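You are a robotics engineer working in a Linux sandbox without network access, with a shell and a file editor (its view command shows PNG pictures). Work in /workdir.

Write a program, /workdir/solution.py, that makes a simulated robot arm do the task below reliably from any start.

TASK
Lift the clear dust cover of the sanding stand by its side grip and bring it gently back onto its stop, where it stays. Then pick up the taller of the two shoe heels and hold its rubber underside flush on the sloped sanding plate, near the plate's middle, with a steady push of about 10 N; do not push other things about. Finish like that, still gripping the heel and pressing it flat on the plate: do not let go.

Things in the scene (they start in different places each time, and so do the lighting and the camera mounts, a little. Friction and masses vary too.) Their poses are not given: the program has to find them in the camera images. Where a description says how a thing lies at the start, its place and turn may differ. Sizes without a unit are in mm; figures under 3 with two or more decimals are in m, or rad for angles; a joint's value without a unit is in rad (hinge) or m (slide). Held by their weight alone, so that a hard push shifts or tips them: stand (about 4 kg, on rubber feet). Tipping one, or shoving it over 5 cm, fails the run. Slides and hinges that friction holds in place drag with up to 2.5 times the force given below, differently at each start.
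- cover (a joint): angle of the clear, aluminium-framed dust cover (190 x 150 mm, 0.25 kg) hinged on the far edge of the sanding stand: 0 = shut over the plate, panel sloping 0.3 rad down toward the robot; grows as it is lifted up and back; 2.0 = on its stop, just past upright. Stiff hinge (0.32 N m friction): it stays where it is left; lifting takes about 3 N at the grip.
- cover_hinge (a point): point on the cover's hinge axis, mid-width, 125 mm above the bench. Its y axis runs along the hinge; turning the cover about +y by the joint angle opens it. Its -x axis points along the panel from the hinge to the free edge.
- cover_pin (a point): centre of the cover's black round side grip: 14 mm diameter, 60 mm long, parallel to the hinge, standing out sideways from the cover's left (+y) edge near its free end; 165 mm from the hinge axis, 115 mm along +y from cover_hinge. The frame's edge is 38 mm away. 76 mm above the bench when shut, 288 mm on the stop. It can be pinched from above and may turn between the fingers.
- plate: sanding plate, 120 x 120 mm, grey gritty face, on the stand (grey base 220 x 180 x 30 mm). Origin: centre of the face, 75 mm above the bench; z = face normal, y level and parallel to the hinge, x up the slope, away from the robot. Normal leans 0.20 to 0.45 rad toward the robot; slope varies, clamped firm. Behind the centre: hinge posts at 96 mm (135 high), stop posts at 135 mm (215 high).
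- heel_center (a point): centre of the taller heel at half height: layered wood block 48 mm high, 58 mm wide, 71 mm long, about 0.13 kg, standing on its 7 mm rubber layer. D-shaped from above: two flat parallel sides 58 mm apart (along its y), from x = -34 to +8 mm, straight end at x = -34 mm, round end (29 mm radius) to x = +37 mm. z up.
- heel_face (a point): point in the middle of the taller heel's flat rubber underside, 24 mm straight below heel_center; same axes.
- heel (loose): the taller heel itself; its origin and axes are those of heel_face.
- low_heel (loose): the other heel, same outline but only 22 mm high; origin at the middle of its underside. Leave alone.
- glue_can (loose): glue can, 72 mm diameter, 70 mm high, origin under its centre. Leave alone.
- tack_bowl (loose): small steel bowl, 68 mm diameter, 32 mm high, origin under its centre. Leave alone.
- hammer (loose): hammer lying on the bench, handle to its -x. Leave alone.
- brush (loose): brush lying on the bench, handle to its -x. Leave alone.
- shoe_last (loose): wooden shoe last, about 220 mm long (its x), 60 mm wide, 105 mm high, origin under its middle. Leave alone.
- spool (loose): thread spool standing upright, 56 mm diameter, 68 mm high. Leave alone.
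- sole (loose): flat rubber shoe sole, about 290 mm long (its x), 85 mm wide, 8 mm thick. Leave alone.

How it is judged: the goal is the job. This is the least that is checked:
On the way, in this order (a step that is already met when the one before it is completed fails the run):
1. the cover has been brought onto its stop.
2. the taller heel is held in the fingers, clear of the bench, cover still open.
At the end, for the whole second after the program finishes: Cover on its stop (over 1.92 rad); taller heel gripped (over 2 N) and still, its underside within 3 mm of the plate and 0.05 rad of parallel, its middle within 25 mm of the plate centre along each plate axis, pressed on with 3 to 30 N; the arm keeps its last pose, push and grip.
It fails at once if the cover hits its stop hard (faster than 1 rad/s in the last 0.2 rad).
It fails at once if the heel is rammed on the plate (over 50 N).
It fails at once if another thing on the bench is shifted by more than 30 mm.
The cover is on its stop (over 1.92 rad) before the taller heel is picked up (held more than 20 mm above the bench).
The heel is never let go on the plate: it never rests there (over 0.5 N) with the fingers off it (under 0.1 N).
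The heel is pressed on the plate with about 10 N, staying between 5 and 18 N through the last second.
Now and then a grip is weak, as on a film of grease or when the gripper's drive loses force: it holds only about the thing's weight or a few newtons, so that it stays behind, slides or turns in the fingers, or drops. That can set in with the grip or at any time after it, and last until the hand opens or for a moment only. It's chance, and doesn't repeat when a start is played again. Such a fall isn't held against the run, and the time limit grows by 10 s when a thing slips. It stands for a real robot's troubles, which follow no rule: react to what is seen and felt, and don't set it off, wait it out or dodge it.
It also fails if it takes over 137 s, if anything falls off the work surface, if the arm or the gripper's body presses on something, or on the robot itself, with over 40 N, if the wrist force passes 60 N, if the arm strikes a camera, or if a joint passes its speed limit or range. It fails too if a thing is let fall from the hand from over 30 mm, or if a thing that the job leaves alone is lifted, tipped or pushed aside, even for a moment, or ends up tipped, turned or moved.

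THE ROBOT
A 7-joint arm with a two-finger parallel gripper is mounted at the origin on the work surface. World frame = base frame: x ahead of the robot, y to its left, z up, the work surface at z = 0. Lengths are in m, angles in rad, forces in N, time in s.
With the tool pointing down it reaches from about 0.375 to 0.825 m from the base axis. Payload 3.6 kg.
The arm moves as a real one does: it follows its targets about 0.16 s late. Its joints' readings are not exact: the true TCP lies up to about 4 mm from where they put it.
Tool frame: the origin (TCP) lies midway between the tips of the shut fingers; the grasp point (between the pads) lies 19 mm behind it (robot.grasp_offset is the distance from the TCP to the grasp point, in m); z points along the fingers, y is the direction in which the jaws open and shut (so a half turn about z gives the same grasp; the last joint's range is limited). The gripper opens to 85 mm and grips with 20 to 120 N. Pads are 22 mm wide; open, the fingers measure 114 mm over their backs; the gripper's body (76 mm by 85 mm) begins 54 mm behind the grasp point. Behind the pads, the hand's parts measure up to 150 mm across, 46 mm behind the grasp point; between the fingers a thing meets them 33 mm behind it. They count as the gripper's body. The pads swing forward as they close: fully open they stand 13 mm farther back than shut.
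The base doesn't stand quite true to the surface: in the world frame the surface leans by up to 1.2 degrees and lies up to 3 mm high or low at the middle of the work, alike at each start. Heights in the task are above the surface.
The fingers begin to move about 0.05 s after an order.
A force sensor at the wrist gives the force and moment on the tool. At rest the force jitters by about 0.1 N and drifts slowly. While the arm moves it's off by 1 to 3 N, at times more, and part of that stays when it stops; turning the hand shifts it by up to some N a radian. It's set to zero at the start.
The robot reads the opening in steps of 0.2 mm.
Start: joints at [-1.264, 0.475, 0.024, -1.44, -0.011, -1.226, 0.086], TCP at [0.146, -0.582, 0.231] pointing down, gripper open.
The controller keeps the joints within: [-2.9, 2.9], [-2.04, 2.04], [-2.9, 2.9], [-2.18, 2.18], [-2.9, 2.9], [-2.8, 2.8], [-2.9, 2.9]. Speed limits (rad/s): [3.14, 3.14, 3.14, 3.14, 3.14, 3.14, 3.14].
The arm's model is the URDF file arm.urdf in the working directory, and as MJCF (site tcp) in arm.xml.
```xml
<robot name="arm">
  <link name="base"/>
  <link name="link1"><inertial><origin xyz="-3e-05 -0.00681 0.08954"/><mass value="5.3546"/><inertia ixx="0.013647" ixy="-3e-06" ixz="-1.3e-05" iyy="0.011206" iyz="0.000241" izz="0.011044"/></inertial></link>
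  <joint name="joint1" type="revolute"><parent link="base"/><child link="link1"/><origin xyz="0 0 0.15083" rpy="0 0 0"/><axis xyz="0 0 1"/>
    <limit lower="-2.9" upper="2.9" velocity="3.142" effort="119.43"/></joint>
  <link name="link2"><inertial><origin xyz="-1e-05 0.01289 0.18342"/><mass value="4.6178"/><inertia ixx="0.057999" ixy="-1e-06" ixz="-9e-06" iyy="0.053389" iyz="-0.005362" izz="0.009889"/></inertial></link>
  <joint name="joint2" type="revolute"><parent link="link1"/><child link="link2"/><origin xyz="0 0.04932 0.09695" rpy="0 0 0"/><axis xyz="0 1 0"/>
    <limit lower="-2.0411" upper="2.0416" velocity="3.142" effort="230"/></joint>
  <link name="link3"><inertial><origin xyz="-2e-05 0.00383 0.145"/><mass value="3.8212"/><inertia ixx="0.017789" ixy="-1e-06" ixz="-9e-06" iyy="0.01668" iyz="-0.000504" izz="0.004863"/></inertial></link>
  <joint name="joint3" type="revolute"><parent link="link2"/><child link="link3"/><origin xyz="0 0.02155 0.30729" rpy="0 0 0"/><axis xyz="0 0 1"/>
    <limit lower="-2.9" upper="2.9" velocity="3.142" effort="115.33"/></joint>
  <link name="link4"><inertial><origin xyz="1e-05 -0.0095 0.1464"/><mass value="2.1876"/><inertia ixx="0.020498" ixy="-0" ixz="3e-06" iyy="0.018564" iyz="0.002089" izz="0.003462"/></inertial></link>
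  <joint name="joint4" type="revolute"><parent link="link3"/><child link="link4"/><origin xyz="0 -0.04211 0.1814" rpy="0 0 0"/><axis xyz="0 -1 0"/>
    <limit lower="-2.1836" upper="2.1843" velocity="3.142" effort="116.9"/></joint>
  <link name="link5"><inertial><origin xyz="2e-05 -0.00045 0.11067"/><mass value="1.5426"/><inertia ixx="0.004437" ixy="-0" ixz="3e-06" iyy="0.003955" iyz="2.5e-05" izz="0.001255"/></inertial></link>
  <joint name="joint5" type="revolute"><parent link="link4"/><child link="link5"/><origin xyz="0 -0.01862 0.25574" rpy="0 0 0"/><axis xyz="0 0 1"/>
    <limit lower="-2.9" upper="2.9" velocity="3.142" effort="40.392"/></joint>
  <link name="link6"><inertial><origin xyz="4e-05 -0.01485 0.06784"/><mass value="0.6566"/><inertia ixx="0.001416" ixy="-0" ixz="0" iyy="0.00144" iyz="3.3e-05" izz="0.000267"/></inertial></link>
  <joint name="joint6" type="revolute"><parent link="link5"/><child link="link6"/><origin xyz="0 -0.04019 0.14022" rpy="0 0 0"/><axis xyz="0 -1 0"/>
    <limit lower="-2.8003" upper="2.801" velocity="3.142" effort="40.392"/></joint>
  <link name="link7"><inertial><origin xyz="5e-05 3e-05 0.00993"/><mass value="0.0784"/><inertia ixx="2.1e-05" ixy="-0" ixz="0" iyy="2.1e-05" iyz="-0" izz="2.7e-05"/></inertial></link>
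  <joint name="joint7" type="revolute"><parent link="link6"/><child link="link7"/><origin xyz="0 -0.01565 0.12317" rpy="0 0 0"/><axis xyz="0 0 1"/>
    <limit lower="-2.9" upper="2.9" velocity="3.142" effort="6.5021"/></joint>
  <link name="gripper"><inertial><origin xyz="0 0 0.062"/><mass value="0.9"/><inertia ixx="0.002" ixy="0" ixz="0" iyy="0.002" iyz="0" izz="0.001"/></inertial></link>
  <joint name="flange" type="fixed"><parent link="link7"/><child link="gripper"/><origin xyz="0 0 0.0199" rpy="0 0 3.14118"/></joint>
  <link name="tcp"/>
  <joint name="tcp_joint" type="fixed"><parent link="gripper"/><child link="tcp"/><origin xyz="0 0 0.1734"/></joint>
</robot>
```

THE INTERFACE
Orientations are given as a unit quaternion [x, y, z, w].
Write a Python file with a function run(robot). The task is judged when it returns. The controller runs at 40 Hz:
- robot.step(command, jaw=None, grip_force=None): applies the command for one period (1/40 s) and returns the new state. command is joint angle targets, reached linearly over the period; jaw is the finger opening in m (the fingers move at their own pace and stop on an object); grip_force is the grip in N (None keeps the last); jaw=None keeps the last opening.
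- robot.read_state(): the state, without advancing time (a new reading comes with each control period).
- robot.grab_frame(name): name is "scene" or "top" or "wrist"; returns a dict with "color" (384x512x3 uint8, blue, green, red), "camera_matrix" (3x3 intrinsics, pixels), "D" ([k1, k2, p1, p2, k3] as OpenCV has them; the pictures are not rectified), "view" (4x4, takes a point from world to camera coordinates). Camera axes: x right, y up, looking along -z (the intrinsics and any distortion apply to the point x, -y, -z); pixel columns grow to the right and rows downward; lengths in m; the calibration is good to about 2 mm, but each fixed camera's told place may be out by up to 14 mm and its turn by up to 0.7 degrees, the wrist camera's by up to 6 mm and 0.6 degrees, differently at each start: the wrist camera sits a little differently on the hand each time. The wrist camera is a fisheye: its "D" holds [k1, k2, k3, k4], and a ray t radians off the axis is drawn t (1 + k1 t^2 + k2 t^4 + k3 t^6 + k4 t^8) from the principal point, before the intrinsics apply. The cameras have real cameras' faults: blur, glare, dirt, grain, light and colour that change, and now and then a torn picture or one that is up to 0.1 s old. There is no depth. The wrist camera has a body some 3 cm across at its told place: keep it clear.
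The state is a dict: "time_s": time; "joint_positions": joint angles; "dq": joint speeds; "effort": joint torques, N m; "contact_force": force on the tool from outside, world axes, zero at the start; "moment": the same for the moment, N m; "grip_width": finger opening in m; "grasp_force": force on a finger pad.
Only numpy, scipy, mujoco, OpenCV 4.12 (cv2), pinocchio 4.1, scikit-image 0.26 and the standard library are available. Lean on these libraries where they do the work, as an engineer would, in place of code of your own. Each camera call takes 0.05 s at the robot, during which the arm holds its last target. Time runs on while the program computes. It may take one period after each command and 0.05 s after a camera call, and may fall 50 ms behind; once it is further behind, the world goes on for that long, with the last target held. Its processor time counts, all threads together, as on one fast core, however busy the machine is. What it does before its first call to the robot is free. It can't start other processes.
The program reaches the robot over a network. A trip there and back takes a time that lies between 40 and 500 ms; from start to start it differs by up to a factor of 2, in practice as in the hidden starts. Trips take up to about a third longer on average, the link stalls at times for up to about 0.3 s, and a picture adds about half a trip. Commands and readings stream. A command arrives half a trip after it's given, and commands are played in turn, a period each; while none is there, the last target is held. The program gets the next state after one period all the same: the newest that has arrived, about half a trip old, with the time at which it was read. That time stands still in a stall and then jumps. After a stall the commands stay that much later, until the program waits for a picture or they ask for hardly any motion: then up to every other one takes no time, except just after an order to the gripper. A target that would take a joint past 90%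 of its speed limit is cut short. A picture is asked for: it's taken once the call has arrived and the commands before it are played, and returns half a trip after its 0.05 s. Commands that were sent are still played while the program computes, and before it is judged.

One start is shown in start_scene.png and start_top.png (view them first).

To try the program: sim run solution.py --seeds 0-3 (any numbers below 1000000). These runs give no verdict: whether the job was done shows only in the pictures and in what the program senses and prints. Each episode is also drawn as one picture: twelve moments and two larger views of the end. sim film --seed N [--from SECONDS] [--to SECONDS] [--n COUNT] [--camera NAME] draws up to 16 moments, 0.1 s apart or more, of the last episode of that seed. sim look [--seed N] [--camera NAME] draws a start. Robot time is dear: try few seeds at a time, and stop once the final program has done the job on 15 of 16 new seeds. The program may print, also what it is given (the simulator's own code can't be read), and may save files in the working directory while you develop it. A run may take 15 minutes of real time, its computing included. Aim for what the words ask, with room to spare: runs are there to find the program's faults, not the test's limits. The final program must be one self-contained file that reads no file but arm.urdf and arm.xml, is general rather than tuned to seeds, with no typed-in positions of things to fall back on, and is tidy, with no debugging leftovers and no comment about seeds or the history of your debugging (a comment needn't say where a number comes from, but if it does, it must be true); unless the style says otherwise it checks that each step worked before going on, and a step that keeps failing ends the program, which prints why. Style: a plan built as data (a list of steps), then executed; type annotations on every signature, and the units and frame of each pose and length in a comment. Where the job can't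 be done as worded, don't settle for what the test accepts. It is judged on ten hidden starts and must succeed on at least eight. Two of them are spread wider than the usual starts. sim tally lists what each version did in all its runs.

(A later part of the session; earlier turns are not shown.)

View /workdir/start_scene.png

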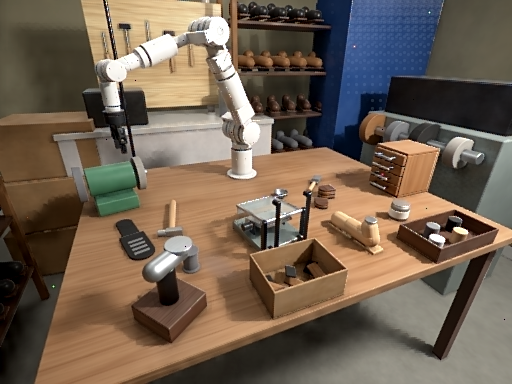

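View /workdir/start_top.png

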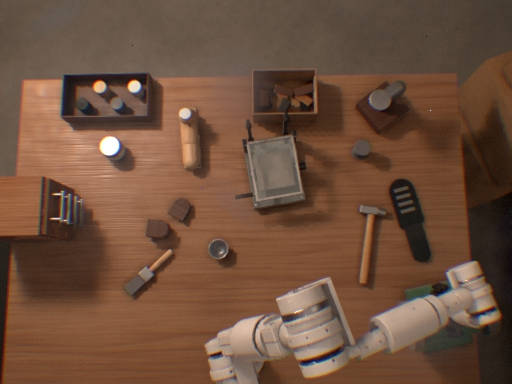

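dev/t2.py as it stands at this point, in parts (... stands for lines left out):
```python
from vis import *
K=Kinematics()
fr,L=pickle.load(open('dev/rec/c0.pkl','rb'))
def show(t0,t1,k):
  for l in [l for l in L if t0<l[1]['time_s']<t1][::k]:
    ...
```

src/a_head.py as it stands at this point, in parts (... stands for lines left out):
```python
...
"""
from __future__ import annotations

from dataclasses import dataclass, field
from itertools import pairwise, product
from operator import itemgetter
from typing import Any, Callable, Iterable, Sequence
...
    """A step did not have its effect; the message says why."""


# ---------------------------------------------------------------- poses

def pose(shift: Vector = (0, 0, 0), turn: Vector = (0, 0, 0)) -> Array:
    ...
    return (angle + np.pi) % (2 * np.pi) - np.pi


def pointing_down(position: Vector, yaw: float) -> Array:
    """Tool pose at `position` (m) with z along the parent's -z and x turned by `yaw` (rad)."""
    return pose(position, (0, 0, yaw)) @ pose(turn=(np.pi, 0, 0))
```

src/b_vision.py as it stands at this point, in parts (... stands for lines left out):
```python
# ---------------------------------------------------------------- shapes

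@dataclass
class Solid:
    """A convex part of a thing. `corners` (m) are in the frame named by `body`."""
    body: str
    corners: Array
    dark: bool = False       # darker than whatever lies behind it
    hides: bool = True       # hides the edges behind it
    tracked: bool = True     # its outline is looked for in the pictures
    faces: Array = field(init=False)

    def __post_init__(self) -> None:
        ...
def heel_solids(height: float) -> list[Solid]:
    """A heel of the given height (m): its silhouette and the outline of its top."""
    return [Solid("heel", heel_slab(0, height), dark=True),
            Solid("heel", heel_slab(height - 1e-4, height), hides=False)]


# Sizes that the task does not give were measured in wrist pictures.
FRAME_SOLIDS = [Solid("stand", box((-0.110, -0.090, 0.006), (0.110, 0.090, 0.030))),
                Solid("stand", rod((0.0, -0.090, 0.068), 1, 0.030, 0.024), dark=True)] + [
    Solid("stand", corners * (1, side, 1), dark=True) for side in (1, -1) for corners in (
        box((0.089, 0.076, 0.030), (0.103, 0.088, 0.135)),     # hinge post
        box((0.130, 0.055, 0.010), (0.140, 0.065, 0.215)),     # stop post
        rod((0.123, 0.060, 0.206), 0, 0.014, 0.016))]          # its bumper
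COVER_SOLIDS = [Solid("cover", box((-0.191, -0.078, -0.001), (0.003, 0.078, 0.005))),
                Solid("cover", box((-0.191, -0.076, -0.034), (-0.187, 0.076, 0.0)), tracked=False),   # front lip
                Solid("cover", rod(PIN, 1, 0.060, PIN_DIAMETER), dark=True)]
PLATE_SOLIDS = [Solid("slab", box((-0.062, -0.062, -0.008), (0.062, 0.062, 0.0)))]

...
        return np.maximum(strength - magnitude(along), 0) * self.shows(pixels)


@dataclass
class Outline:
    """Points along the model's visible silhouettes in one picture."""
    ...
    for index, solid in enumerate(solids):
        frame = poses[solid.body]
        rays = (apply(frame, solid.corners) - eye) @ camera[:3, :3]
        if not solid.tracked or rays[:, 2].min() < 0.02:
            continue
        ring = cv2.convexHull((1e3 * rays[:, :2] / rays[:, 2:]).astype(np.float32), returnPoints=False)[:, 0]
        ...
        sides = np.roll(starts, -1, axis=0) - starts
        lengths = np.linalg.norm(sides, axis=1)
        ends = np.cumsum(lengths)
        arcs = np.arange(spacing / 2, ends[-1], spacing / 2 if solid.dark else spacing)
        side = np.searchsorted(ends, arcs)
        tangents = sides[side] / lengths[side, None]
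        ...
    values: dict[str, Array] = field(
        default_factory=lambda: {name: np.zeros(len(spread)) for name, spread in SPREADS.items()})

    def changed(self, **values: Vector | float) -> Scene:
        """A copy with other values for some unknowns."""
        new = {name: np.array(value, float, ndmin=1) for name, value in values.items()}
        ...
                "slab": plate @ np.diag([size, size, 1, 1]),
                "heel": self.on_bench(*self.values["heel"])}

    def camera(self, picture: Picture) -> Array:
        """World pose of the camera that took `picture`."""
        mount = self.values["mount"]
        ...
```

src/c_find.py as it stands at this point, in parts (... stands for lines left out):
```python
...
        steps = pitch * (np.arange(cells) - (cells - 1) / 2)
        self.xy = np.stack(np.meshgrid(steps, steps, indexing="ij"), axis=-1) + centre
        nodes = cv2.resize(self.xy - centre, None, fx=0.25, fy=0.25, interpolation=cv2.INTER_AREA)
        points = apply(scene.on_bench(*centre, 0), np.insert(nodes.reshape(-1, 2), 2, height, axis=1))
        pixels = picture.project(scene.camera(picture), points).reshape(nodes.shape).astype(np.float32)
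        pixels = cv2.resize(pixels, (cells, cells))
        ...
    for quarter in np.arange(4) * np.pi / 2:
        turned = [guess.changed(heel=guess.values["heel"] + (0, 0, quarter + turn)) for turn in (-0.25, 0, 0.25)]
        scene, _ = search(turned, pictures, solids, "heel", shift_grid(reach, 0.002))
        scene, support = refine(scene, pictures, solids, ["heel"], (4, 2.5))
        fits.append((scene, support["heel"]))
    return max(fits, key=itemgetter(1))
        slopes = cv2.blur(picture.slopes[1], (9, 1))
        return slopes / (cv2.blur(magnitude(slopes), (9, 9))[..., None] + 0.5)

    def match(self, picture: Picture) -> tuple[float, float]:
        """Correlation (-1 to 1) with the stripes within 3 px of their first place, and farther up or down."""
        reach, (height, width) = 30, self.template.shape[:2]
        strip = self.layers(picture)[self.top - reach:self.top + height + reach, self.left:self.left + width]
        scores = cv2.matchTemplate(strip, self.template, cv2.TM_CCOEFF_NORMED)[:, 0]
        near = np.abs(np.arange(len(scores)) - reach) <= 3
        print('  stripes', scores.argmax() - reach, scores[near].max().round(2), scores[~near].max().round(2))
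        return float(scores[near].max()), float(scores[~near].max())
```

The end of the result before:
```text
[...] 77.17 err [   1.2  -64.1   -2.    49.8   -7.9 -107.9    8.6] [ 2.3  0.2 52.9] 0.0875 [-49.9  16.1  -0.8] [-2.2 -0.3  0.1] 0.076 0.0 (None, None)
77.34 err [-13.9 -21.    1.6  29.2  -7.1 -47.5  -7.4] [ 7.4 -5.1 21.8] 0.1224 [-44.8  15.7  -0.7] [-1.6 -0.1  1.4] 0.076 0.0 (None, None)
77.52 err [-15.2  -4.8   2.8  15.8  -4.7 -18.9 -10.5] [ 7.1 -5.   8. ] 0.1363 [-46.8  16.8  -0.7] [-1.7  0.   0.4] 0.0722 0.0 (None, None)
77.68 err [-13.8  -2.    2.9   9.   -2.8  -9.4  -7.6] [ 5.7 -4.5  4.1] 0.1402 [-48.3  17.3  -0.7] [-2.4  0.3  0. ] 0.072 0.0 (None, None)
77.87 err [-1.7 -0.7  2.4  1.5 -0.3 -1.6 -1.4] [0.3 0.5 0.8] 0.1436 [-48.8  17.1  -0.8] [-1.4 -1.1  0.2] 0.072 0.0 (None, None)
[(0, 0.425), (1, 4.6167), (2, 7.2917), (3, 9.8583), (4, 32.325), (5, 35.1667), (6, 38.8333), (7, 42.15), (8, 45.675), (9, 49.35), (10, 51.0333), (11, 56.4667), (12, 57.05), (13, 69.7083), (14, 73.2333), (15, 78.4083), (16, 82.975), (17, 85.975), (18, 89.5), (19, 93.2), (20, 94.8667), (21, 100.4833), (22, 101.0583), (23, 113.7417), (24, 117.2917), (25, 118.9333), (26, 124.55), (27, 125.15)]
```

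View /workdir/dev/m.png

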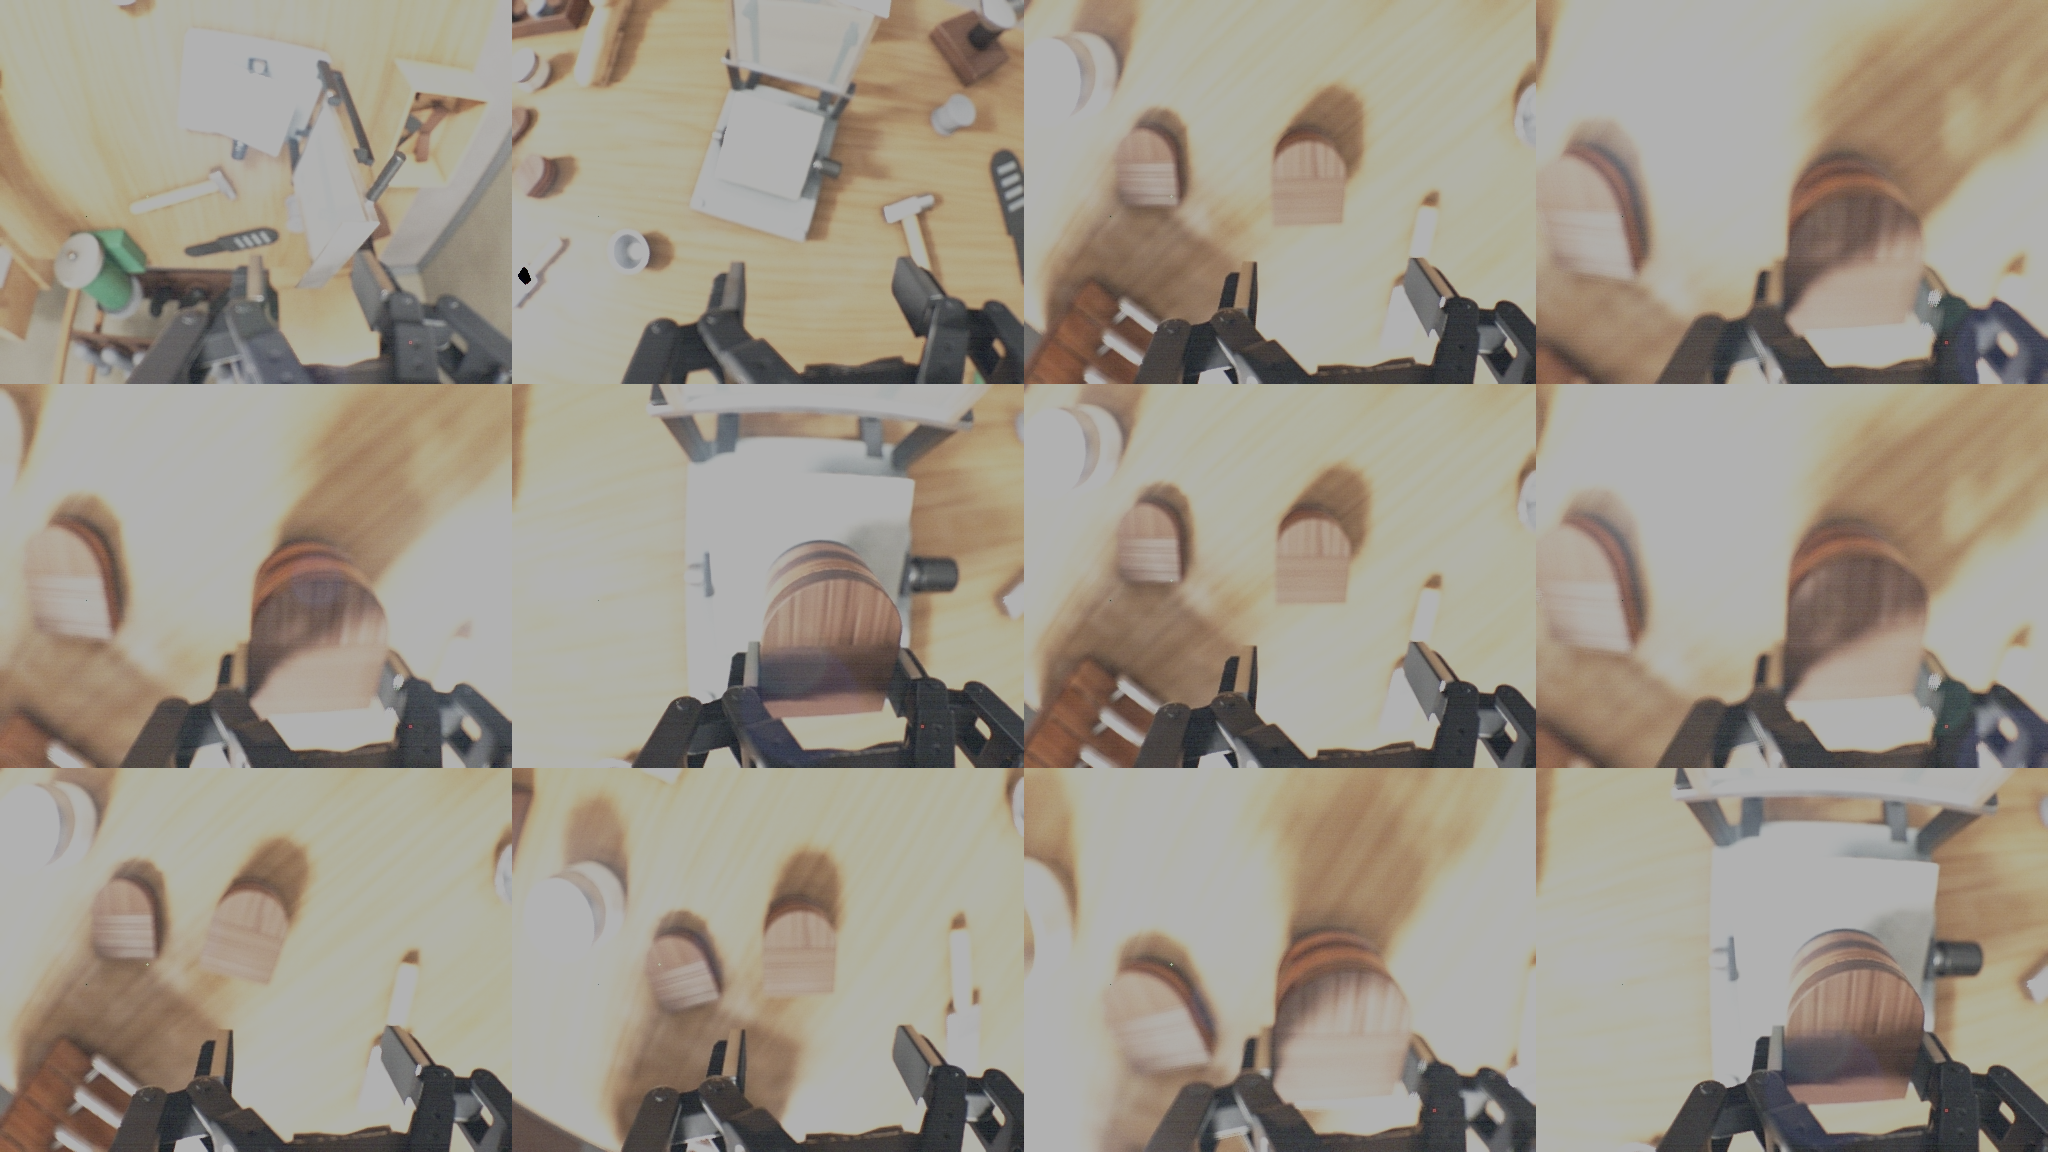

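```bash
cd /workdir && cat > dev/t2.py <<'E'
from vis import *
fr,L=pickle.load(open('dev/rec/c0.pkl','rb'))
P=[Picture(f,f['name']=='wrist') for f in fr]
s,q=fit_stand(spot_stand(Scene(),P[0])[0],P[1:4]); ims=[]
for i,h in ((6,(0.4863,0.2972,-0.7585)),(7,(0.4863,0.2972,-0.7585)),(8,(0.4826,0.3048,-0.7324)),(8,(0.4853,0.3026,-0.7367)),(13,(0.4789,0.3082,-0.7453)),(18,(0.5106,0.3248,-1.0461)),(23,(0.5095,0.3274,-1.0482)),(9,(0.4853,0.3026,-0.7367))):
    ims.append(draw(s.changed(heel=h),P[i],heel_solids(TALL),4 if i!=9 else 2,(500,500)))
sheet(ims,4,1,'dev/m.png')
E
python3 dev/t2.py
```

View /workdir/dev/m.png

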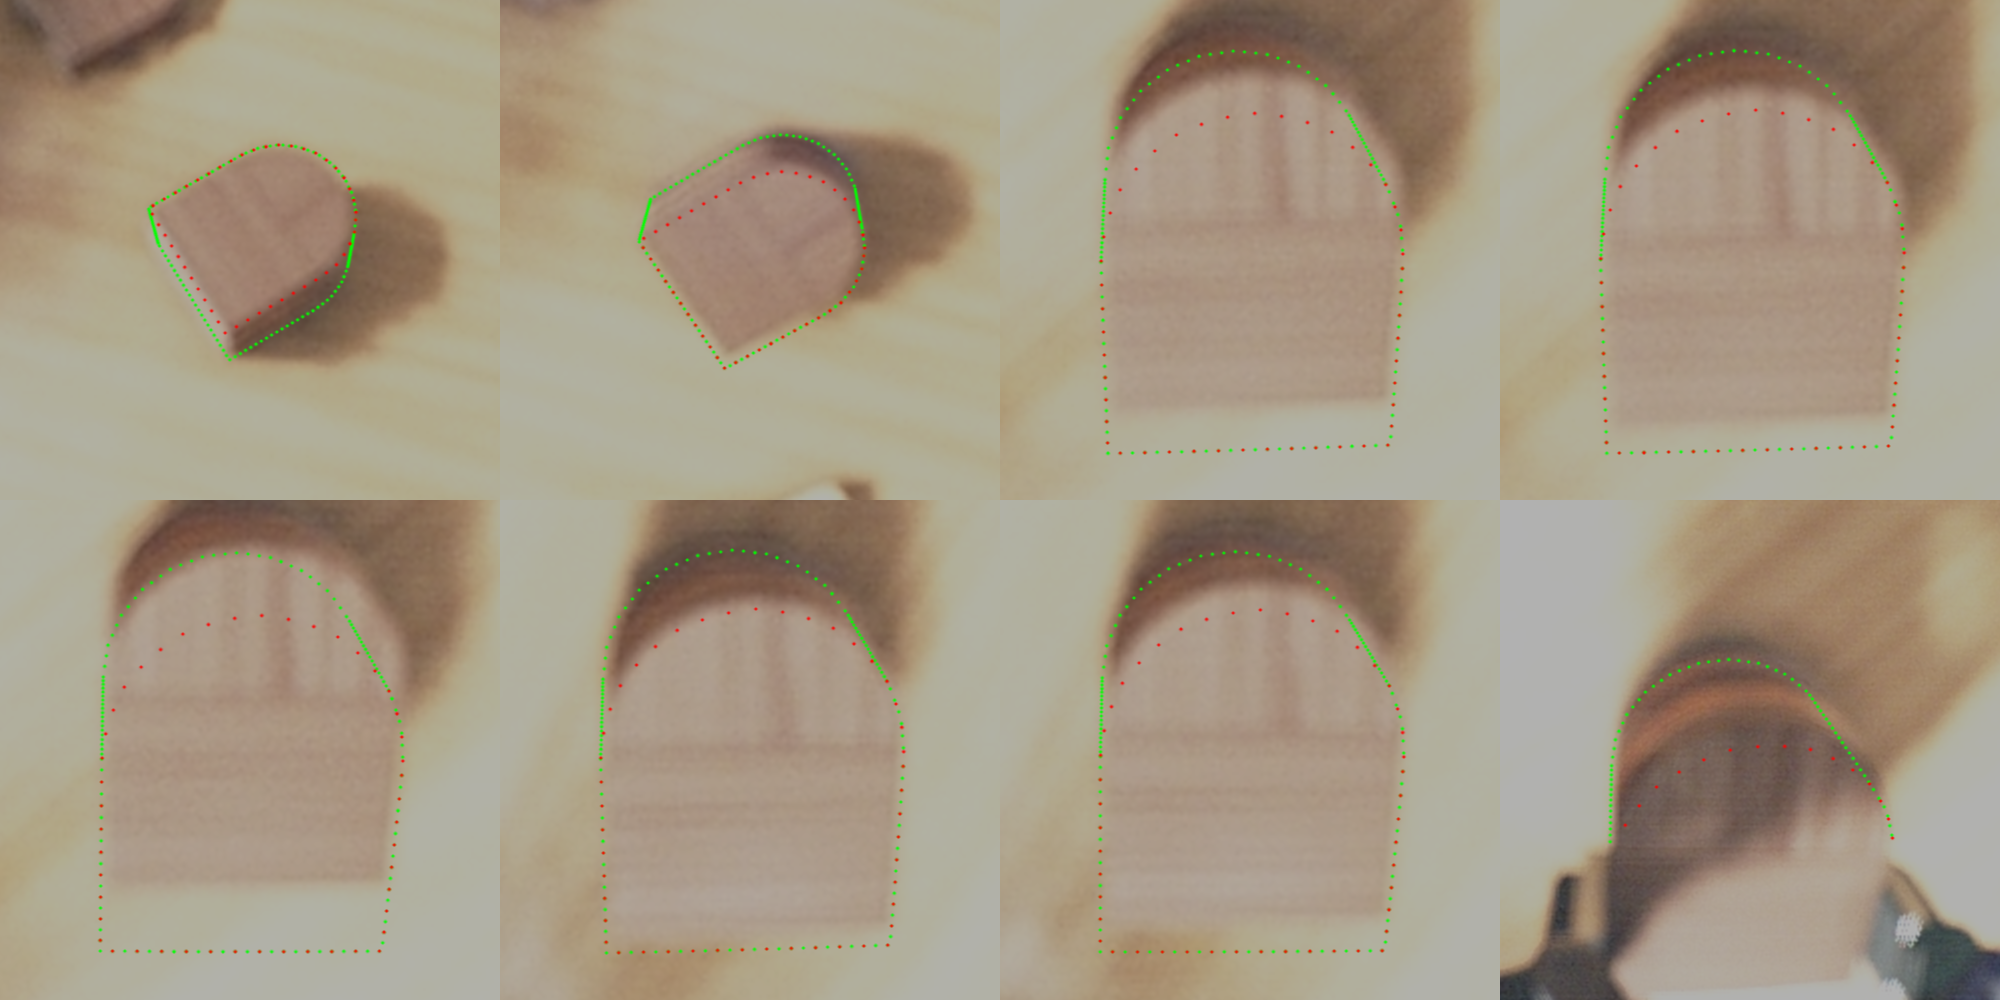

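```bash
cd /workdir && cat > dev/t2.py <<'E'
from lib import *
fr=pickle.load(open('dev/rec/a2.pkl','rb'))[0]
def ray(f,uv):
    n=cv2.fisheye.undistortPoints(np.array([[uv]],float),f['camera_matrix'],np.array(f['D']))[0,0]
    C=np.linalg.inv(f['view']); r=C[:3,:3]@[n[0],-n[1],-1]; return C[:3,3],r/np.linalg.norm(r)
def tri(obs):
    A=np.zeros((3,3));b=np.zeros(3)
    for k,uv in obs.items():
        o,r=ray(fr[k],uv); P=np.eye(3)-np.outer(r,r); A+=P;b+=P@o
    return np.linalg.solve(A,b)
print('top handle ends',tri({6:(606-512,1323-1152),7:(1117-1024,1262-1152)}),tri({6:(621-512,1399-1152),7:(1110-1024,1347-1152)}))
print('top corners',tri({6:(562-512,1296-1152),7:(1078-1024,1224-1152)}),tri({6:(583-512,1434-1152),7:(1057-1024,1385-1152)}))
E
python3 dev/t2.py
```

```text
top handle ends [0.5164 0.531  0.1819] [0.4244 0.5295 0.1822]
top corners [0.5538 0.5686 0.2116] [0.3833 0.5841 0.203 ]
```

```bash
cd /workdir && python3 - <<'E'
s=open('/workdir/src/a_head.py').read()
s=s.replace('''def pointing_down(''','''def standing_on(surface: Array, x: float, y: float, yaw: float) -> Array:
    """Pose on the xy plane of `surface`, at world x, y (m) and turned by about `yaw` (rad) from world x."""
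    result = surface @ pose(turn=(0, 0, yaw - heading(surface)))
    result[:3, 3] = x, y, surface[2, 3] - ((x, y) - surface[:2, 3]) @ surface[:2, 2] / surface[2, 2]
    return result


def pointing_down(''')
s=s.replace('''# ---------------------------------------------------------------- poses''','''class HeelLost(StepFailed):
    """The heel has left the fingers."""


# ---------------------------------------------------------------- poses''')
s=s.replace("from dataclasses import dataclass, field\n","from contextlib import suppress\nfrom dataclasses import dataclass, field, replace\n")
open('/workdir/src/a_head.py','w').write(s)

s=open('/workdir/src/b_vision.py').read()
s=s.replace('''    hides: bool = True       # hides the edges behind it
    tracked: bool = True     # its outline is looked for in the pictures
''','''    hides: bool = True       # hides the edges behind it
    density: int = 1         # how closely its outline is sampled, and so its say in a fit; 0: not looked for
''')
s=s.replace("not solid.tracked","not solid.density").replace("spacing / 2 if solid.dark else spacing","spacing / solid.density").replace("tracked=False","density=0")
s=s.replace('''0.030, 0.024), dark=True)]''','''0.030, 0.024), dark=True, density=2)]''').replace("(1, side, 1), dark=True) for","(1, side, 1), dark=True, density=2) for").replace("PIN_DIAMETER), dark=True)","PIN_DIAMETER), dark=True, density=2)")
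s=s.replace("height), hides=False)]","height), hides=False, density=2)]")
a=s.index("    def changed("); b=s.index("    def camera(")
s=s[:a].rstrip()+'''
    heel_on_plate: bool = False   # the heel has slipped onto the plate; else it stands on the bench

    def changed(self, **values: Vector | float) -> Scene:
        """A copy with other values for some unknowns."""
        new = {name: np.array(value, float, ndmin=1) for name, value in values.items()}
        return replace(self, values=self.values | new)

    def bench(self) -> Array:
        """World pose whose xy plane is the bench's surface."""
        height, lean_x, lean_y = self.values["bench"]
        return pose((MID_REACH, 0, height), (lean_x, lean_y, 0))

    def poses(self) -> dict[str, Array]:
        """World pose of each body."""
        bench = self.bench()
        stand = standing_on(bench, *self.values["stand"])
        plate = stand @ pose((0, 0, PLATE_HEIGHT), (0, -self.values["slope"][0], 0))
        size = 1 + self.values["bloom"][0]
        return {"stand": stand,
                "cover": stand @ pose(HINGE, (0, self.values["cover"][0] - SHUT_SLOPE, 0)),
                "plate": plate,
                "slab": plate @ np.diag([size, size, 1, 1]),
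                "heel": standing_on(plate if self.heel_on_plate else bench, *self.values["heel"])}

'''+s[b:]
open('/workdir/src/b_vision.py','w').write(s)

s=open('/workdir/src/c_find.py').read()
s=s.replace("scene.on_bench(*centre, 0)","standing_on(scene.bench(), *centre, 0)").replace('["heel"], (4, 2.5))','["heel"], (5, 3, 2.5))')
open('/workdir/src/c_find.py','w').write(s)

s=open('/workdir/src/e_job.py').read()
s=s.replace('''    trail: list[Array] = field(default_factory=list)        # tool poses passed since the heel was gripped
''','''    home: Array = field(default_factory=pose)     # world pose at which the heel last stood on the bench
    unslipped: bool = True                        # the last picture showed the heel as it was gripped
''')
s=s.replace('''    rivals: list[Scene] = field(default_factory=list)       # candidates for the taller heel not yet looked at closely''','''    rivals: list[Rival] = field(default_factory=list)       # candidates for the taller heel, best first''')
s=s.replace('''@dataclass
class Job:''','''@dataclass(frozen=True)
class Rival:
    """Something that may be the taller heel."""
    scene: Scene
    doubt: float    # m by which it may lie off its place in `scene`
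    margin: float   # by how much the taller heel has fitted it better than the lower one so far


@dataclass
class Job:''')
s=s.replace('''        # The target never runs far ahead of the readings, however late they come.
        angle = max(angle, min(angle + 0.04 * PERIOD, reached + 0.016))
''','''        # The readings come late: the farther the target is ahead of them, the slower it goes.
        angle += PERIOD * (0.04 if angle < reached + 0.014 else 0.009)
''').replace("np.median(drags) + 2.5","np.median(drags) + 2.0").replace("round(7 / PERIOD)","round(8 / PERIOD)").replace("STOP_ANGLE - 0.03)","STOP_ANGLE - 0.025)")
s=s.replace('''    job.scene = job.scene.changed(cover=STOP_ANGLE)


def measure''','''

def measure''').replace('''FRAME_SOLIDS + COVER_SOLIDS, ["stand"], (5, 3))''','''FRAME_SOLIDS + COVER_SOLIDS, ("stand", "cover"), (5, 3))''').replace("    solids = FRAME_SOLIDS + COVER_SOLIDS + PLATE_SOLIDS\n","")
s=s.replace("HEEL_GRASP = (-0.007,","HEEL_GRASP = (-0.006,")
s=s.replace('''HOVER = 0.13           # m back along the fingers from the grasp, for the close look
''','''HOVER = pose((-0.05, 0, -0.13))   # tool pose for the close look, camera over the heel, in the tool frame at the grasp
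''')
s=s.replace("pose((0, 0, -HOVER))","HOVER")
s=s.replace('''            rated.append((scene, 2 * tall - low))
    job.rivals = [scene for scene, _ in sorted(''','''            rated.append((Rival(scene, 0.014, tall - low), 2 * tall - low))
    job.rivals = [rival for rival, _ in sorted(''')
s=s.replace('''    job.pictures = [look(job, centre, view) for view in (Viewpoint(0, -0.55, 0.5), Viewpoint(0, 0.1, 0.48))]''','''    pictures = [look(job, centre, view) for view in (Viewpoint(0, -0.55, 0.5), Viewpoint(0, 0.1, 0.48))]''')
s=s.replace("heel_guesses(job.scene, job.pictures, area)","heel_guesses(replace(job.scene, heel_on_plate=False), pictures, area)").replace("fit_heel(guess, job.pictures,","fit_heel(guess, pictures,")
s=s.replace('''gap: float = 0.0, tilt: float = 0.0) -> Array:
    """Tool pose with the heel `gap` (m) off the plate's middle, turned by `spin` and off the slope by `tilt` (rad)."""
    return job.scene.poses()["plate"] @ pose((0, 0, gap), (0, tilt, 0))''','''gap: float, tilt: Vector = (0, 0)) -> Array:
    """Tool pose with the heel `gap` (m) off the plate's middle, turned by `spin` about the plate's z (rad)
    and by `tilt` about its x and y (rad)."""
    return job.scene.poses()["plate"] @ pose((0, 0, gap), (*tilt, 0))''')
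s=s.replace("[press_pose(job, hold, spin, gap, tilt) for gap, tilt in ((0, -0.06)","[press_pose(job, hold, spin, gap, (0, tilt)) for gap, tilt in ((0, -0.06)")
s=s[:s.index("def aim_at_heel")]+'''def aim_at_heel(job: Job) -> None:
    """Hover over the candidates in turn until a close picture confirms the taller heel and gives its exact pose."""
    while job.rivals:
        rival = job.rivals.pop(0)
        job.scene = rival.scene
        choose_hold(job)
        travel(job, job.scene.poses()["heel"] @ job.hold @ HOVER)
        close = [job.arm.picture()]
        job.scene, tall = fit_heel(rival.scene, close, TALL, rival.doubt)
        _, low = fit_heel(job.scene, close, LOW, 0.012)
        change = job.scene.values["heel"] - rival.scene.values["heel"]
        print('  close', job.scene.values['heel'], change, round(tall, 2), round(low, 2))
        if tall > 0.3 and tall - low + rival.margin > 0:
            if abs(wrap(change[2])) < 0.2 and np.hypot(*change[:2]) < 0.015:
                return
            if rival.doubt > 0.012:
                job.rivals.insert(0, Rival(job.scene, 0.012, rival.margin))
    raise StepFailed("seen from close by, none of the candidates is the taller heel")


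def check_held(arm: Arm) -> None:
    """Raise if the fingers have shut on nothing."""
    if arm.state["grip_width"] < HEEL_WIDTH - 0.006:
        raise HeelLost("the heel is not in the fingers")


def check_grip(arm: Arm) -> None:
    """Raise if the heel is lost, sits askew, or is held too weakly."""
    check_held(arm)
    if arm.state["grip_width"] > HEEL_WIDTH + 0.004:
        raise StepFailed("the heel sits askew in the fingers")
    if max(state["grasp_force"] for state in arm.readings[-6:]) < 0.5 * HEEL_GRIP:
        raise StepFailed("the grip on the heel has gone weak")


def heel_pose(job: Job, tool: Array) -> Array:
    """World pose of the gripped heel at a tool pose."""
    return tool @ np.linalg.inv(job.hold)


def lifted(job: Job, tool: Array) -> Array:
    """The tool pose moved along the heel's own z until the TCP is at carrying height."""
    up = heel_pose(job, tool)[:3, 2]
    return pose(up * max(0.0, CARRY_HEIGHT - tool[2, 3]) / up[2]) @ tool


def grip_heel(job: Job) -> None:
    """Lower the hand round the heel, shut it, and note how the heel looks in the fingers."""
    arm, heel = job.arm, job.scene.poses()["heel"]
    if not job.scene.heel_on_plate:
        job.home = heel
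    arm.glide(heel @ pose((0, 0, 0.048)) @ job.hold)
    arm.glide(heel @ job.hold, 0.08)
    arm.settle()
    before = arm.wrench(4)
    width = arm.close(HEEL_GRIP)
    print('  heel width', width, arm.state['grasp_force'], (arm.wrench(3)[:3] - before[:3]) @ heel[:3, :3])
    job.stripes = Stripes(job.scene, arm.picture())
    check_grip(arm)


def lift_heel(job: Job) -> None:
    """Lift the heel just clear, so little that it stays between the pads if it lags, and see that it came along."""
    job.arm.glide(job.scene.poses()["heel"] @ pose((0, 0, 0.014)) @ job.hold, 0.04)
    if not any(job.stripes.in_place(job.arm.picture()) for _ in range(2)):
        raise StepFailed("the heel slipped in the fingers as it was lifted")


def passable(job: Job, route: Sequence[Array], gap: float) -> bool:
    """Whether straight moves through the tool poses stay in reach and `gap` (m) clear of the stand."""
    tools = [between(start, end, share) for start, end in pairwise(route) for share in np.linspace(0, 1, 16)]
    if clearance(job.scene, tools, HAND_AND_HEEL) < gap:
        return False
    joints = job.arm.joints
    for tool in tools:
        joints = job.arm.kinematics.follow(tool, joints, rounds=12)
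        if joints is None:
            return False
    return True


def carry(job: Job, end: Array) -> None:
    """Carry the heel low, round the open cover, until the tool is at pose `end`."""
    start = lifted(job, job.arm.target)
    side = np.sign((np.linalg.inv(job.scene.poses()["stand"]) @ job.home)[1, 3])
    routes = [[start, end]]
    for x, y, share in product((-0.04, -0.08, -0.13), (0.17, 0.24), (0.5, 1.0, 0.0)):
        via = between(start, end, share)
        via[:3, 3] = over_stand(job, (x, side * y, CARRY_HEIGHT))[:3, 3]
        routes.append([start, via, end])
    needed = min(0.02, clearance(job.scene, [start, end], HAND_AND_HEEL) - 0.002)
    route = next((route for route in routes if passable(job, route, needed)), None)
    if route is None:
        raise StepFailed("no clear way to carry the heel")
    print('  route', len(route), needed)
    for tool in route:
        job.arm.glide(tool)


def carry_heel(job: Job) -> None:
    """Bring the heel over the plate and see whether it still sits in the fingers as it did."""
    carry(job, press_pose(job, job.hold, job.spin, gap=0.06))
    job.arm.glide(press_pose(job, job.hold, job.spin, gap=0.03))
    job.unslipped = job.stripes.in_place(job.arm.picture())


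# ---------------------------------------------------------------- steps: the press

PUSH = 10.0                 # N
SENSOR = (0, 0, -0.19)      # m, tool frame: the point about which the wrist sensor gives the moment
CONTACT_STIFFNESS = 45e3    # N/m between the plate and the hand's measured pose
EDGE = 0.024                # m from the heel's middle: a centre of pressure beyond this is on the rim
CENTRAL = 0.018             # m: one within this shows the whole underside bearing


def feel(job: Job, periods: int = 3) -> tuple[Array, float, Array]:
    """The heel's world pose by the readings, the push on it (N), and the centre of pressure (m, heel frame)."""
    tool = job.arm.tool()
    heel = heel_pose(job, tool)
    force, moment = np.split(job.arm.wrench(periods) - job.idle, 2)
    moment = (moment + np.cross(apply(tool, SENSOR) - heel[:3, 3], force)) @ heel[:3, :3]
    push = float(force @ heel[:3, 2])
    return heel, push, np.clip(np.array([-moment[1], moment[0], 0]) / max(push, 1), -0.037, 0.037)


def zero_sensor(job: Job) -> None:
    """Come to rest, clear of everything, and take the wrist sensor's reading there as zero."""
    job.arm.settle(0.002)
    job.arm.wait(0.2)
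    job.idle = job.arm.wrench(8)


def lower(job: Job, surface: Array, clear: float, floor: float, lead: float) -> bool:
    """Move the heel down the z axis of `surface` until it touches (True) or has sunk to `floor` (False).

    Heights are of the heel's origin, in m over the surface. Below `clear` the target runs only `lead` (m) ahead of
    the readings, so that however late they come the first push stays near 10 N for each mm of lead."""
    arm, to_surface = job.arm, np.linalg.inv(surface)
    start = arm.target
    top = goal = (to_surface @ heel_pose(job, start))[2, 3]
    for _ in range(round(20 / PERIOD)):
        heel, push, _ = feel(job)
        height = (to_surface @ heel)[2, 3]
        touching = push > 2.0 and height < clear + 0.003
        if touching or height < floor:
            return touching
        goal = min(goal, max(goal - 0.012 * PERIOD, min(height, clear) - lead))
        arm.track(pose((goal - top) * surface[:3, 2]) @ start)
    return False


def build_push(job: Job) -> tuple[Array, float]:
    """From a touch, press on until the push is reached and steady, or the heel clearly stands on its rim.

    Only ever inward: joint friction makes a push hard to take back. Gives the centre of pressure (m, plate frame,
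    as it would lie unloaded) and the push (N)."""
    arm, plate = job.arm, job.scene.poses()["plate"]
    to_plate = np.linalg.inv(plate)
    first = (to_plate @ feel(job)[0])[2, 3]
    pushes, still = [], 0.0
    for i in range(round(10 / PERIOD)):
        heel, push, centre = feel(job, 5)
        pushes.append(push)
        if i % 10 == 0: print('     %.2f F %.1f cop %s h %.2f cmd %.2f' % (arm.state['time_s'], push, (centre[:2] * 1e3).round(), 1e3 * (to_plate @ heel)[2, 3], 1e3 * (to_plate @ heel_pose(job, arm.target))[2, 3]))
        if first - (to_plate @ heel)[2, 3] > 0.0025:
            raise StepFailed("the heel slides in the fingers under the push")
        contact = apply(to_plate @ heel, centre) + (0, 0, push / CONTACT_STIFFNESS)
        level = len(pushes) > 24 and push - pushes[-20] < 1.0
        if (len(pushes) > 12 and push > 6 and abs(contact[0]) > EDGE) or (level and still > 1.2):
            return contact, push
        step = 6e-5 * (PUSH - push) * PERIOD if level and push < PUSH - 0.8 else 0.0
        still = 0.0 if step else still + PERIOD
        arm.track(pose(-step * plate[:3, 2]) @ arm.target)
    raise StepFailed("the push does not build up")


def press_flush(job: Job) -> None:
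    """Touch the plate, correcting the tilt between touches, until the heel bears flat with the right push.

    A touch on the heel's upper or lower rim is answered by tipping over to the other rim; the line through the two
    contacts is then the plate's slope. What remains shows in the centre of pressure."""
    arm, plate = job.arm, job.scene.poses()["plate"]
    tilt = np.zeros(2)                    # rad about the plate's x and y
    clear, lead = 0.007, 0.0012           # m, as in lower()
    rims: list[Array] = []                # m, plate frame: contacts on the rim
    bracketed = False
    zero_sensor(job)
    if not job.unslipped and lower(job, plate, clear=0.03, floor=0.009, lead=0.002):
        raise StepFailed("the heel has slipped far down in the fingers")
    for touches in range(1, 9):
        if not lower(job, plate, clear, floor=-0.009, lead=lead):
            raise StepFailed("the plate is not felt where it was seen")
        contact, push = build_push(job)
        print('  touch', arm.state['time_s'], 'tilt', tilt, 'clear', round(clear * 1e3, 2), contact * 1e3, round(push, 1))
        flush = np.abs(contact[:2]).max() < CENTRAL or (bracketed and touches > 4)
        if flush and abs(push - PUSH) < (2.5 if touches < 5 else 5):
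            return
        plane = tilt.copy()               # the plate's tilt, taken where it brings the next touch soonest
        across = [rim for rim in rims if rim[0] * contact[0] < 0]
        lead = 0.0007
        if bracketed or abs(contact[0]) <= EDGE:
            tilt[1] -= 0.3 * contact[0]
        elif across:
            run_x, run_y, rise = contact - across[-1]
            plane[1] = tilt[1] = -(rise - tilt[0] * run_y) / run_x
            bracketed = True
        else:
            tilt[1] -= np.sign(contact[0]) * 0.04 * 1.5 ** len(rims)
            rims.append(contact)
            lead = 0.0012
        tilt[0] += 0.2 * contact[1]
        if np.abs(tilt).max() > 0.2:
            raise StepFailed("the heel has turned in the fingers")
        clear = contact[2] + plane[1] * contact[0] - plane[0] * contact[1] + 0.037 * np.hypot(*(tilt - plane)) + 3e-4
        off = press_pose(job, job.hold, job.spin, clear + 0.005, tilt)
        if clearance(job.scene, [off]) < 0.002:
            raise StepFailed("the hand would meet the cover")
        arm.glide(off)
        zero_sensor(job)
    raise StepFailed("the heel does not come to bear flat with the right push")


def hold_still(job: Job) -> None:
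    """Keep the last target and see the push stay as it is."""
    pushes = []
    for _ in range(round(0.8 / PERIOD)):
        job.arm.send(job.arm.joints)
        pushes.append(feel(job)[1])
    if min(pushes) < 6.5 or max(pushes) > 15.5:
        raise StepFailed(f"the push wanders between {min(pushes):.1f} and {max(pushes):.1f} N")
    print(f"The heel is flush on the plate, pressed on with {pushes[-1]:.1f} N.", feel(job, 10)[2])


# ---------------------------------------------------------------- recovery

def set_down(job: Job, place: Array) -> None:
    """Lower the heel onto the world pose `place` by touch, since it may hang low in the fingers."""
    zero_sensor(job)
    lower(job, place, clear=0.024, floor=0.005, lead=0.0022)


def let_go(job: Job) -> None:
    """Open the hand, draw it up, and note where the heel must now be."""
    arm, heel = job.arm, heel_pose(job, job.arm.tool())
    arm.watch = None
    arm.open(HEEL_OPENING)
    arm.glide(lifted(job, arm.target))
    on_plate = np.abs((np.linalg.inv(job.scene.poses()["plate"]) @ heel)[:2, 3]).max() < 0.06
    scene = replace(job.scene, heel_on_plate=on_plate).changed(heel=(*heel[:2, 3], heading(heel)))
    job.rivals = [Rival(scene, doubt=0.04, margin=0.05)]
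    job.areas.insert(0, heel[:2, 3])


def put_down(job: Job) -> None:
    """Give up a bad grip where it was taken."""
    job.arm.watch = check_held
    with suppress(HeelLost):
        set_down(job, job.scene.poses()["heel"])
    let_go(job)


def take_back(job: Job) -> None:
    """Give up a bad grip on the bench, where the heel came from: it must not be left on the plate."""
    arm = job.arm
    arm.watch = check_held
    with suppress(HeelLost):
        arm.send(arm.joints, grip_force=HARD_GRIP)
        carry(job, lifted(job, job.home @ job.hold))
        arm.glide(job.home @ pose((0, 0, 0.04)) @ job.hold)
        set_down(job, job.home)
    let_go(job)


'''+s[s.index("# ---------------------------------------------------------------- the plan"):]
a=s.index("    Step(grip_heel"); b=s.index("]\n\n\ndef run")
s=s[:a]+'''    Step(grip_heel, resume=aim_at_heel, recover=put_down, tries=4),
    Step(lift_heel, resume=aim_at_heel, recover=put_down, watch=check_grip, tries=4),
    Step(carry_heel, resume=aim_at_heel, recover=take_back, watch=check_grip),
    Step(press_flush, resume=aim_at_heel, recover=take_back, watch=check_grip),
    Step(hold_still, resume=aim_at_heel, recover=take_back, watch=check_grip),
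'''+s[b:]
open('/workdir/src/e_job.py','w').write(s)
s=open('/workdir/src/c_find.py').read()
s=s.replace('''    def match(self, picture: Picture) -> tuple[float, float]:
        """Correlation (-1 to 1) with the stripes within 3 px of their first place, and farther up or down."""''','''    def in_place(self, picture: Picture) -> bool:
        """Whether the stripes show within 3 px of their first place, and better there than farther up or down."""''')
s=s.replace("return float(scores[near].max()), float(scores[~near].max())","return bool(scores[near].max() > max(0.35, scores[~near].max()))")
open('/workdir/src/c_find.py','w').write(s)
E
sh dev/build.sh
cat > dev/t2.py <<'E'
from vis import *
fr,L=pickle.load(open('dev/rec/c0.pkl','rb'))
P=[Picture(f,f['name']=='wrist') for f in fr]
s,q=fit_stand(spot_stand(Scene(),P[0])[0],P[1:4]); ims=[]
for i,h in ((8,(0.4826,0.3048,-0.7324)),(13,(0.4789,0.3082,-0.7453)),(18,(0.5106,0.3248,-1.0461)),(23,(0.5095,0.3274,-1.0482)),(15,(0.4789,0.3082,-0.7453))):
    t=time.time(); a,q=fit_heel(s.changed(heel=h),[P[i]],TALL,.04); print(a.values['heel'],q,fit_heel(a,[P[i]],LOW,.012)[1],time.time()-t)
for g in heel_guesses(s,P[6:8],(.5,.3)): print(g.values['heel'],fit_heel(g,P[6:8],TALL,.008)[1],fit_heel(g,P[6:8],LOW,.024)[1])
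E
python3 dev/t2.py; dev/go.sh dev/prog.py 3-4 d | sed 's/np.float..//g; s/array//g'
```

```text
[ 0.4819  0.3055 -0.7228] 0.7078207060823611 0.4240639315860988 0.2126009464263916
[ 0.481  0.306 -0.727] 0.7179137770332645 0.4341342201817172 0.22224664688110352
[ 0.5088  0.3278 -1.0289] 0.6444539421496379 0.44923552909605774 0.20766401290893555
[ 0.5077  0.33   -1.0287] 0.6848693339512131 0.47107184320421475 0.23209166526794434
[ 0.5074  0.3264 -1.0293] 0.6400450830995835 0.5102709521909359 0.21882915496826172
[ 0.4888  0.2988 -0.6981] 0.6189447853097158 0.4957476671907886
[ 0.5487  0.5737 -1.5708] 0.3171950692074526 0.33727014513224857
[ 0.4688  0.5562 -2.9671] 0.3170719397817147 0.4241575580429442
[ 0.5913  0.3837 -0.6981] 0.3441213036503626 0.38437273581919007
seed 3: ran (80.43 s, 4.48 s of it while the program computed)
  peaks (forces smoothed over 0.04 s; joint_speed as a share of its limit): {'wrist_N': 13.18, 'joint_speed': 0.45}
  printed:
      0.0 s  survey_bench
      top [ 0.5305 -0.2845 -0.    ] 0.6280698180198669
      0.0 s  locate_stand
      stand {'mount': ([ 0.0013,  0.0003, -0.0007, -0.0004,  0.0005,  0.0043]), 'bench': ([ 0.0035, -0.0099, -0.0039]), 'stand': ([ 0.528 , -0.2782,  0.0182]), 'cover': ([0.1347])} 0.6043715320463153
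     10.2 s  grip_pin
      pin width 0.013012999999999999 22.284005284309387 [0.4    0.7199 0.0592]
     15.9 s  swing_cover
      stop at 1.9892099818370694 6.6896871124432895 4.59460195464267 0.0003198586410631438
     26.2 s  release_pin
     27.6 s  check_cover
      cover [ 0.5286 -0.2776  0.0119] 1.9927002001061893 {'cover': 0.579844007728572, 'stand': 0.6210252179850836}
     29.7 s  measure_plate
      plate [ 0.5288 -0.2775  0.0159] [(([0.2164]), ([-0.0082]), 0.82), (([0.2186]), ([-0.0082]), 0.82), (([0.2246]), ([-0.0084]), 0.82), (([0.2449]), ([-0.0101]), 0.78)]
     33.5 s  find_heel
      cand [ 0.479   0.1554 -0.0192] 0.42 0.74
      cand [0.3814 0.0563 2.0954] 0.43 0.43
      cand [0.4164 0.4131 6.2151] 0.28 0.28
      cand [0.6375 0.2513 2.8501] 0.37 0.39
     41.0 s  aim_at_heel
      hold 0.24 3.141592653589793 0.5
      close [0.3853 0.0415 1.8192] [ 0.0039 -0.0147 -0.2762] 0.42 0.5
      hold 0.0 3.141592653589793 0.0
      close [0.6411 0.255  2.8278] [ 0.0036  0.0036 -0.0222] 0.33 0.38
      hold 0.0 0.0 0.0
      close [ 0.4102  0.4215 10.7285] [-0.0062  0.0084  4.5134] 0.26 0.29
             failed: seen from close by, none of the candidates is the taller heel
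     51.0 s  find_heel
      cand [ 0.215  -0.7479 -1.3784] 0.29 0.32
      cand [ 0.5658 -0.3661  4.7817] 0.36 0.31
      cand [ 0.3789 -0.4837  2.6881] 0.31 0.35
      cand [ 0.4447 -0.3421 -0.0047] 0.33 0.38
     60.5 s  aim_at_heel
             failed: no grip on the heel reaches both the bench and the plate
     60.5 s  find_heel
      cand [ 0.4787  0.1554 -0.0205] 0.43 0.74
      cand [0.3811 0.0559 2.037 ] 0.43 0.41
      cand [0.4153 0.4131 6.2152] 0.27 0.36
      cand [0.6378 0.2514 2.8179] 0.35 0.41
     68.7 s  aim_at_heel
             failed: no grip on the heel reaches both the bench and the plate
     68.7 s  find_heel
      cand [ 0.2147 -0.7478 -1.3779] 0.29 0.33
      cand [ 0.583  -0.3493  0.119 ] 0.29 0.31
      cand [ 0.445  -0.3421 -0.002 ] 0.32 0.39
      cand [ 0.3791 -0.4828  2.6808] 0.31 0.35
     77.5 s  aim_at_heel
             failed: no grip on the heel reaches both the bench and the plate
    Giving up: aim_at_heel failed 4 times.
seed 4: ran (71.48 s, 2.83 s of it while the program computed)
  peaks (forces smoothed over 0.04 s; joint_speed as a share of its limit): {'wrist_N': 15.94, 'joint_speed': 0.47}
  printed:
      0.0 s  survey_bench
      top [ 0.5365 -0.1015 -0.16  ] 0.7166997194290161
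      0.0 s  locate_stand
      stand {'mount': ([ 0.0022,  0.0057, -0.0059,  0.0039, -0.0008,  0.0139]), 'bench': ([ 0.0027, -0.0107, -0.0074]), 'stand': ([ 0.5471, -0.1037, -0.1883]), 'cover': ([0.1171])} 0.6084833682083987
      9.1 s  grip_pin
      pin width 0.013012999999999999 22.253352105617523 [ 1.6011 -0.9053  0.1558]
     14.3 s  swing_cover
      stop at 1.9927453819821779 7.406341601238445 5.231992488087749 0.000745752264329242
     25.6 s  release_pin
     26.8 s  check_cover
      cover [ 0.5474 -0.1034 -0.1934] 1.9959348934556886 {'cover': 0.6189544008704582, 'stand': 0.6616616767908076}
     28.5 s  measure_plate
      plate [ 0.5499 -0.1039 -0.1895] [(([0.3622]), ([-0.0101]), 0.71), (([0.3641]), ([-0.01]), 0.72), (([0.369]), ([-0.0095]), 0.72), (([0.3738]), ([-0.0092]), 0.72)]
     31.2 s  find_heel
      cand [0.4602 0.2892 2.9782] 0.74 0.48
      cand [ 0.5444  0.5812 -1.566 ] 0.39 0.35
      cand [0.3713 0.0691 4.7197] 0.4 0.47
      cand [ 0.5054  0.3792 -0.2702] 0.38 0.66
     38.0 s  aim_at_heel
      hold 0.0 3.141592653589793 0.0
      close [0.4633 0.2908 2.981 ] [0.0031 0.0016 0.0028] 0.68 0.4
     41.7 s  grip_heel
      heel width 0.056953 69.00209337472916 [ 0.09   -0.9695 13.0042]
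     45.2 s  lift_heel
      stripes 0 0.93 0.33
     46.6 s  carry_heel
      route 2 0.02
      stripes -1 0.79 0.37
     51.9 s  press_flush
         56.25 F 2.0 cop [ 37. -16.] h 3.38 cmd 2.19
         56.50 F 10.7 cop [ 32. -14.] h 3.05 cmd 2.19
      touch 56.5583 tilt [0. 0.] clear 7.0 [-31.2861  14.1838   3.2738] 12.3
         59.24 F 1.7 cop [-21.   8.] h 3.62 cmd 2.47
         59.48 F 12.1 cop [-29.  -9.] h 3.41 cmd 2.47
      touch 59.55 tilt [0.0028 0.04  ] clear 5.06 [27.7439  8.7905  2.5951] 12.7
         61.88 F 1.5 cop [ 37. -21.] h 2.98 cmd 2.31
         62.11 F 7.0 cop [32. -8.] h 2.87 cmd 2.31
      touch 62.175 tilt [0.0046 0.0112] clear 3.25 [-31.6712   6.4176   3.4043] 7.4
         64.88 F 1.5 cop [-17.  37.] h 2.96 cmd 2.29
         65.13 F 9.6 cop [-23.  15.] h 2.85 cmd 2.29
      touch 65.2 tilt [0.0059 0.0207] clear 3.67 [ 24.1329 -15.5948   2.4793] 10.4
         67.85 F 1.8 cop [ 13. -34.] h 2.95 cmd 2.29
         68.10 F 9.9 cop [ 12. -27.] h 2.83 cmd 2.29
         68.36 F 11.2 cop [ 11. -24.] h 2.82 cmd 2.29
         68.59 F 11.2 cop [ 10. -26.] h 2.82 cmd 2.29
         68.85 F 11.3 cop [  9. -25.] h 2.81 cmd 2.29
      touch 69.0667 tilt [0.0028 0.0135] clear 3.66 [-10.8477  24.1312   3.2821] 11.3
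     69.1 s  hold_still
    The heel is flush on the plate, pressed on with 11.2 N. [ 0.0101 -0.0265  0.    ]
seed 3 drawn, picture: /workdir/pics/film_9_3.png
seed 4 drawn, picture: /workdir/pics/film_9_4.png
2 run
```

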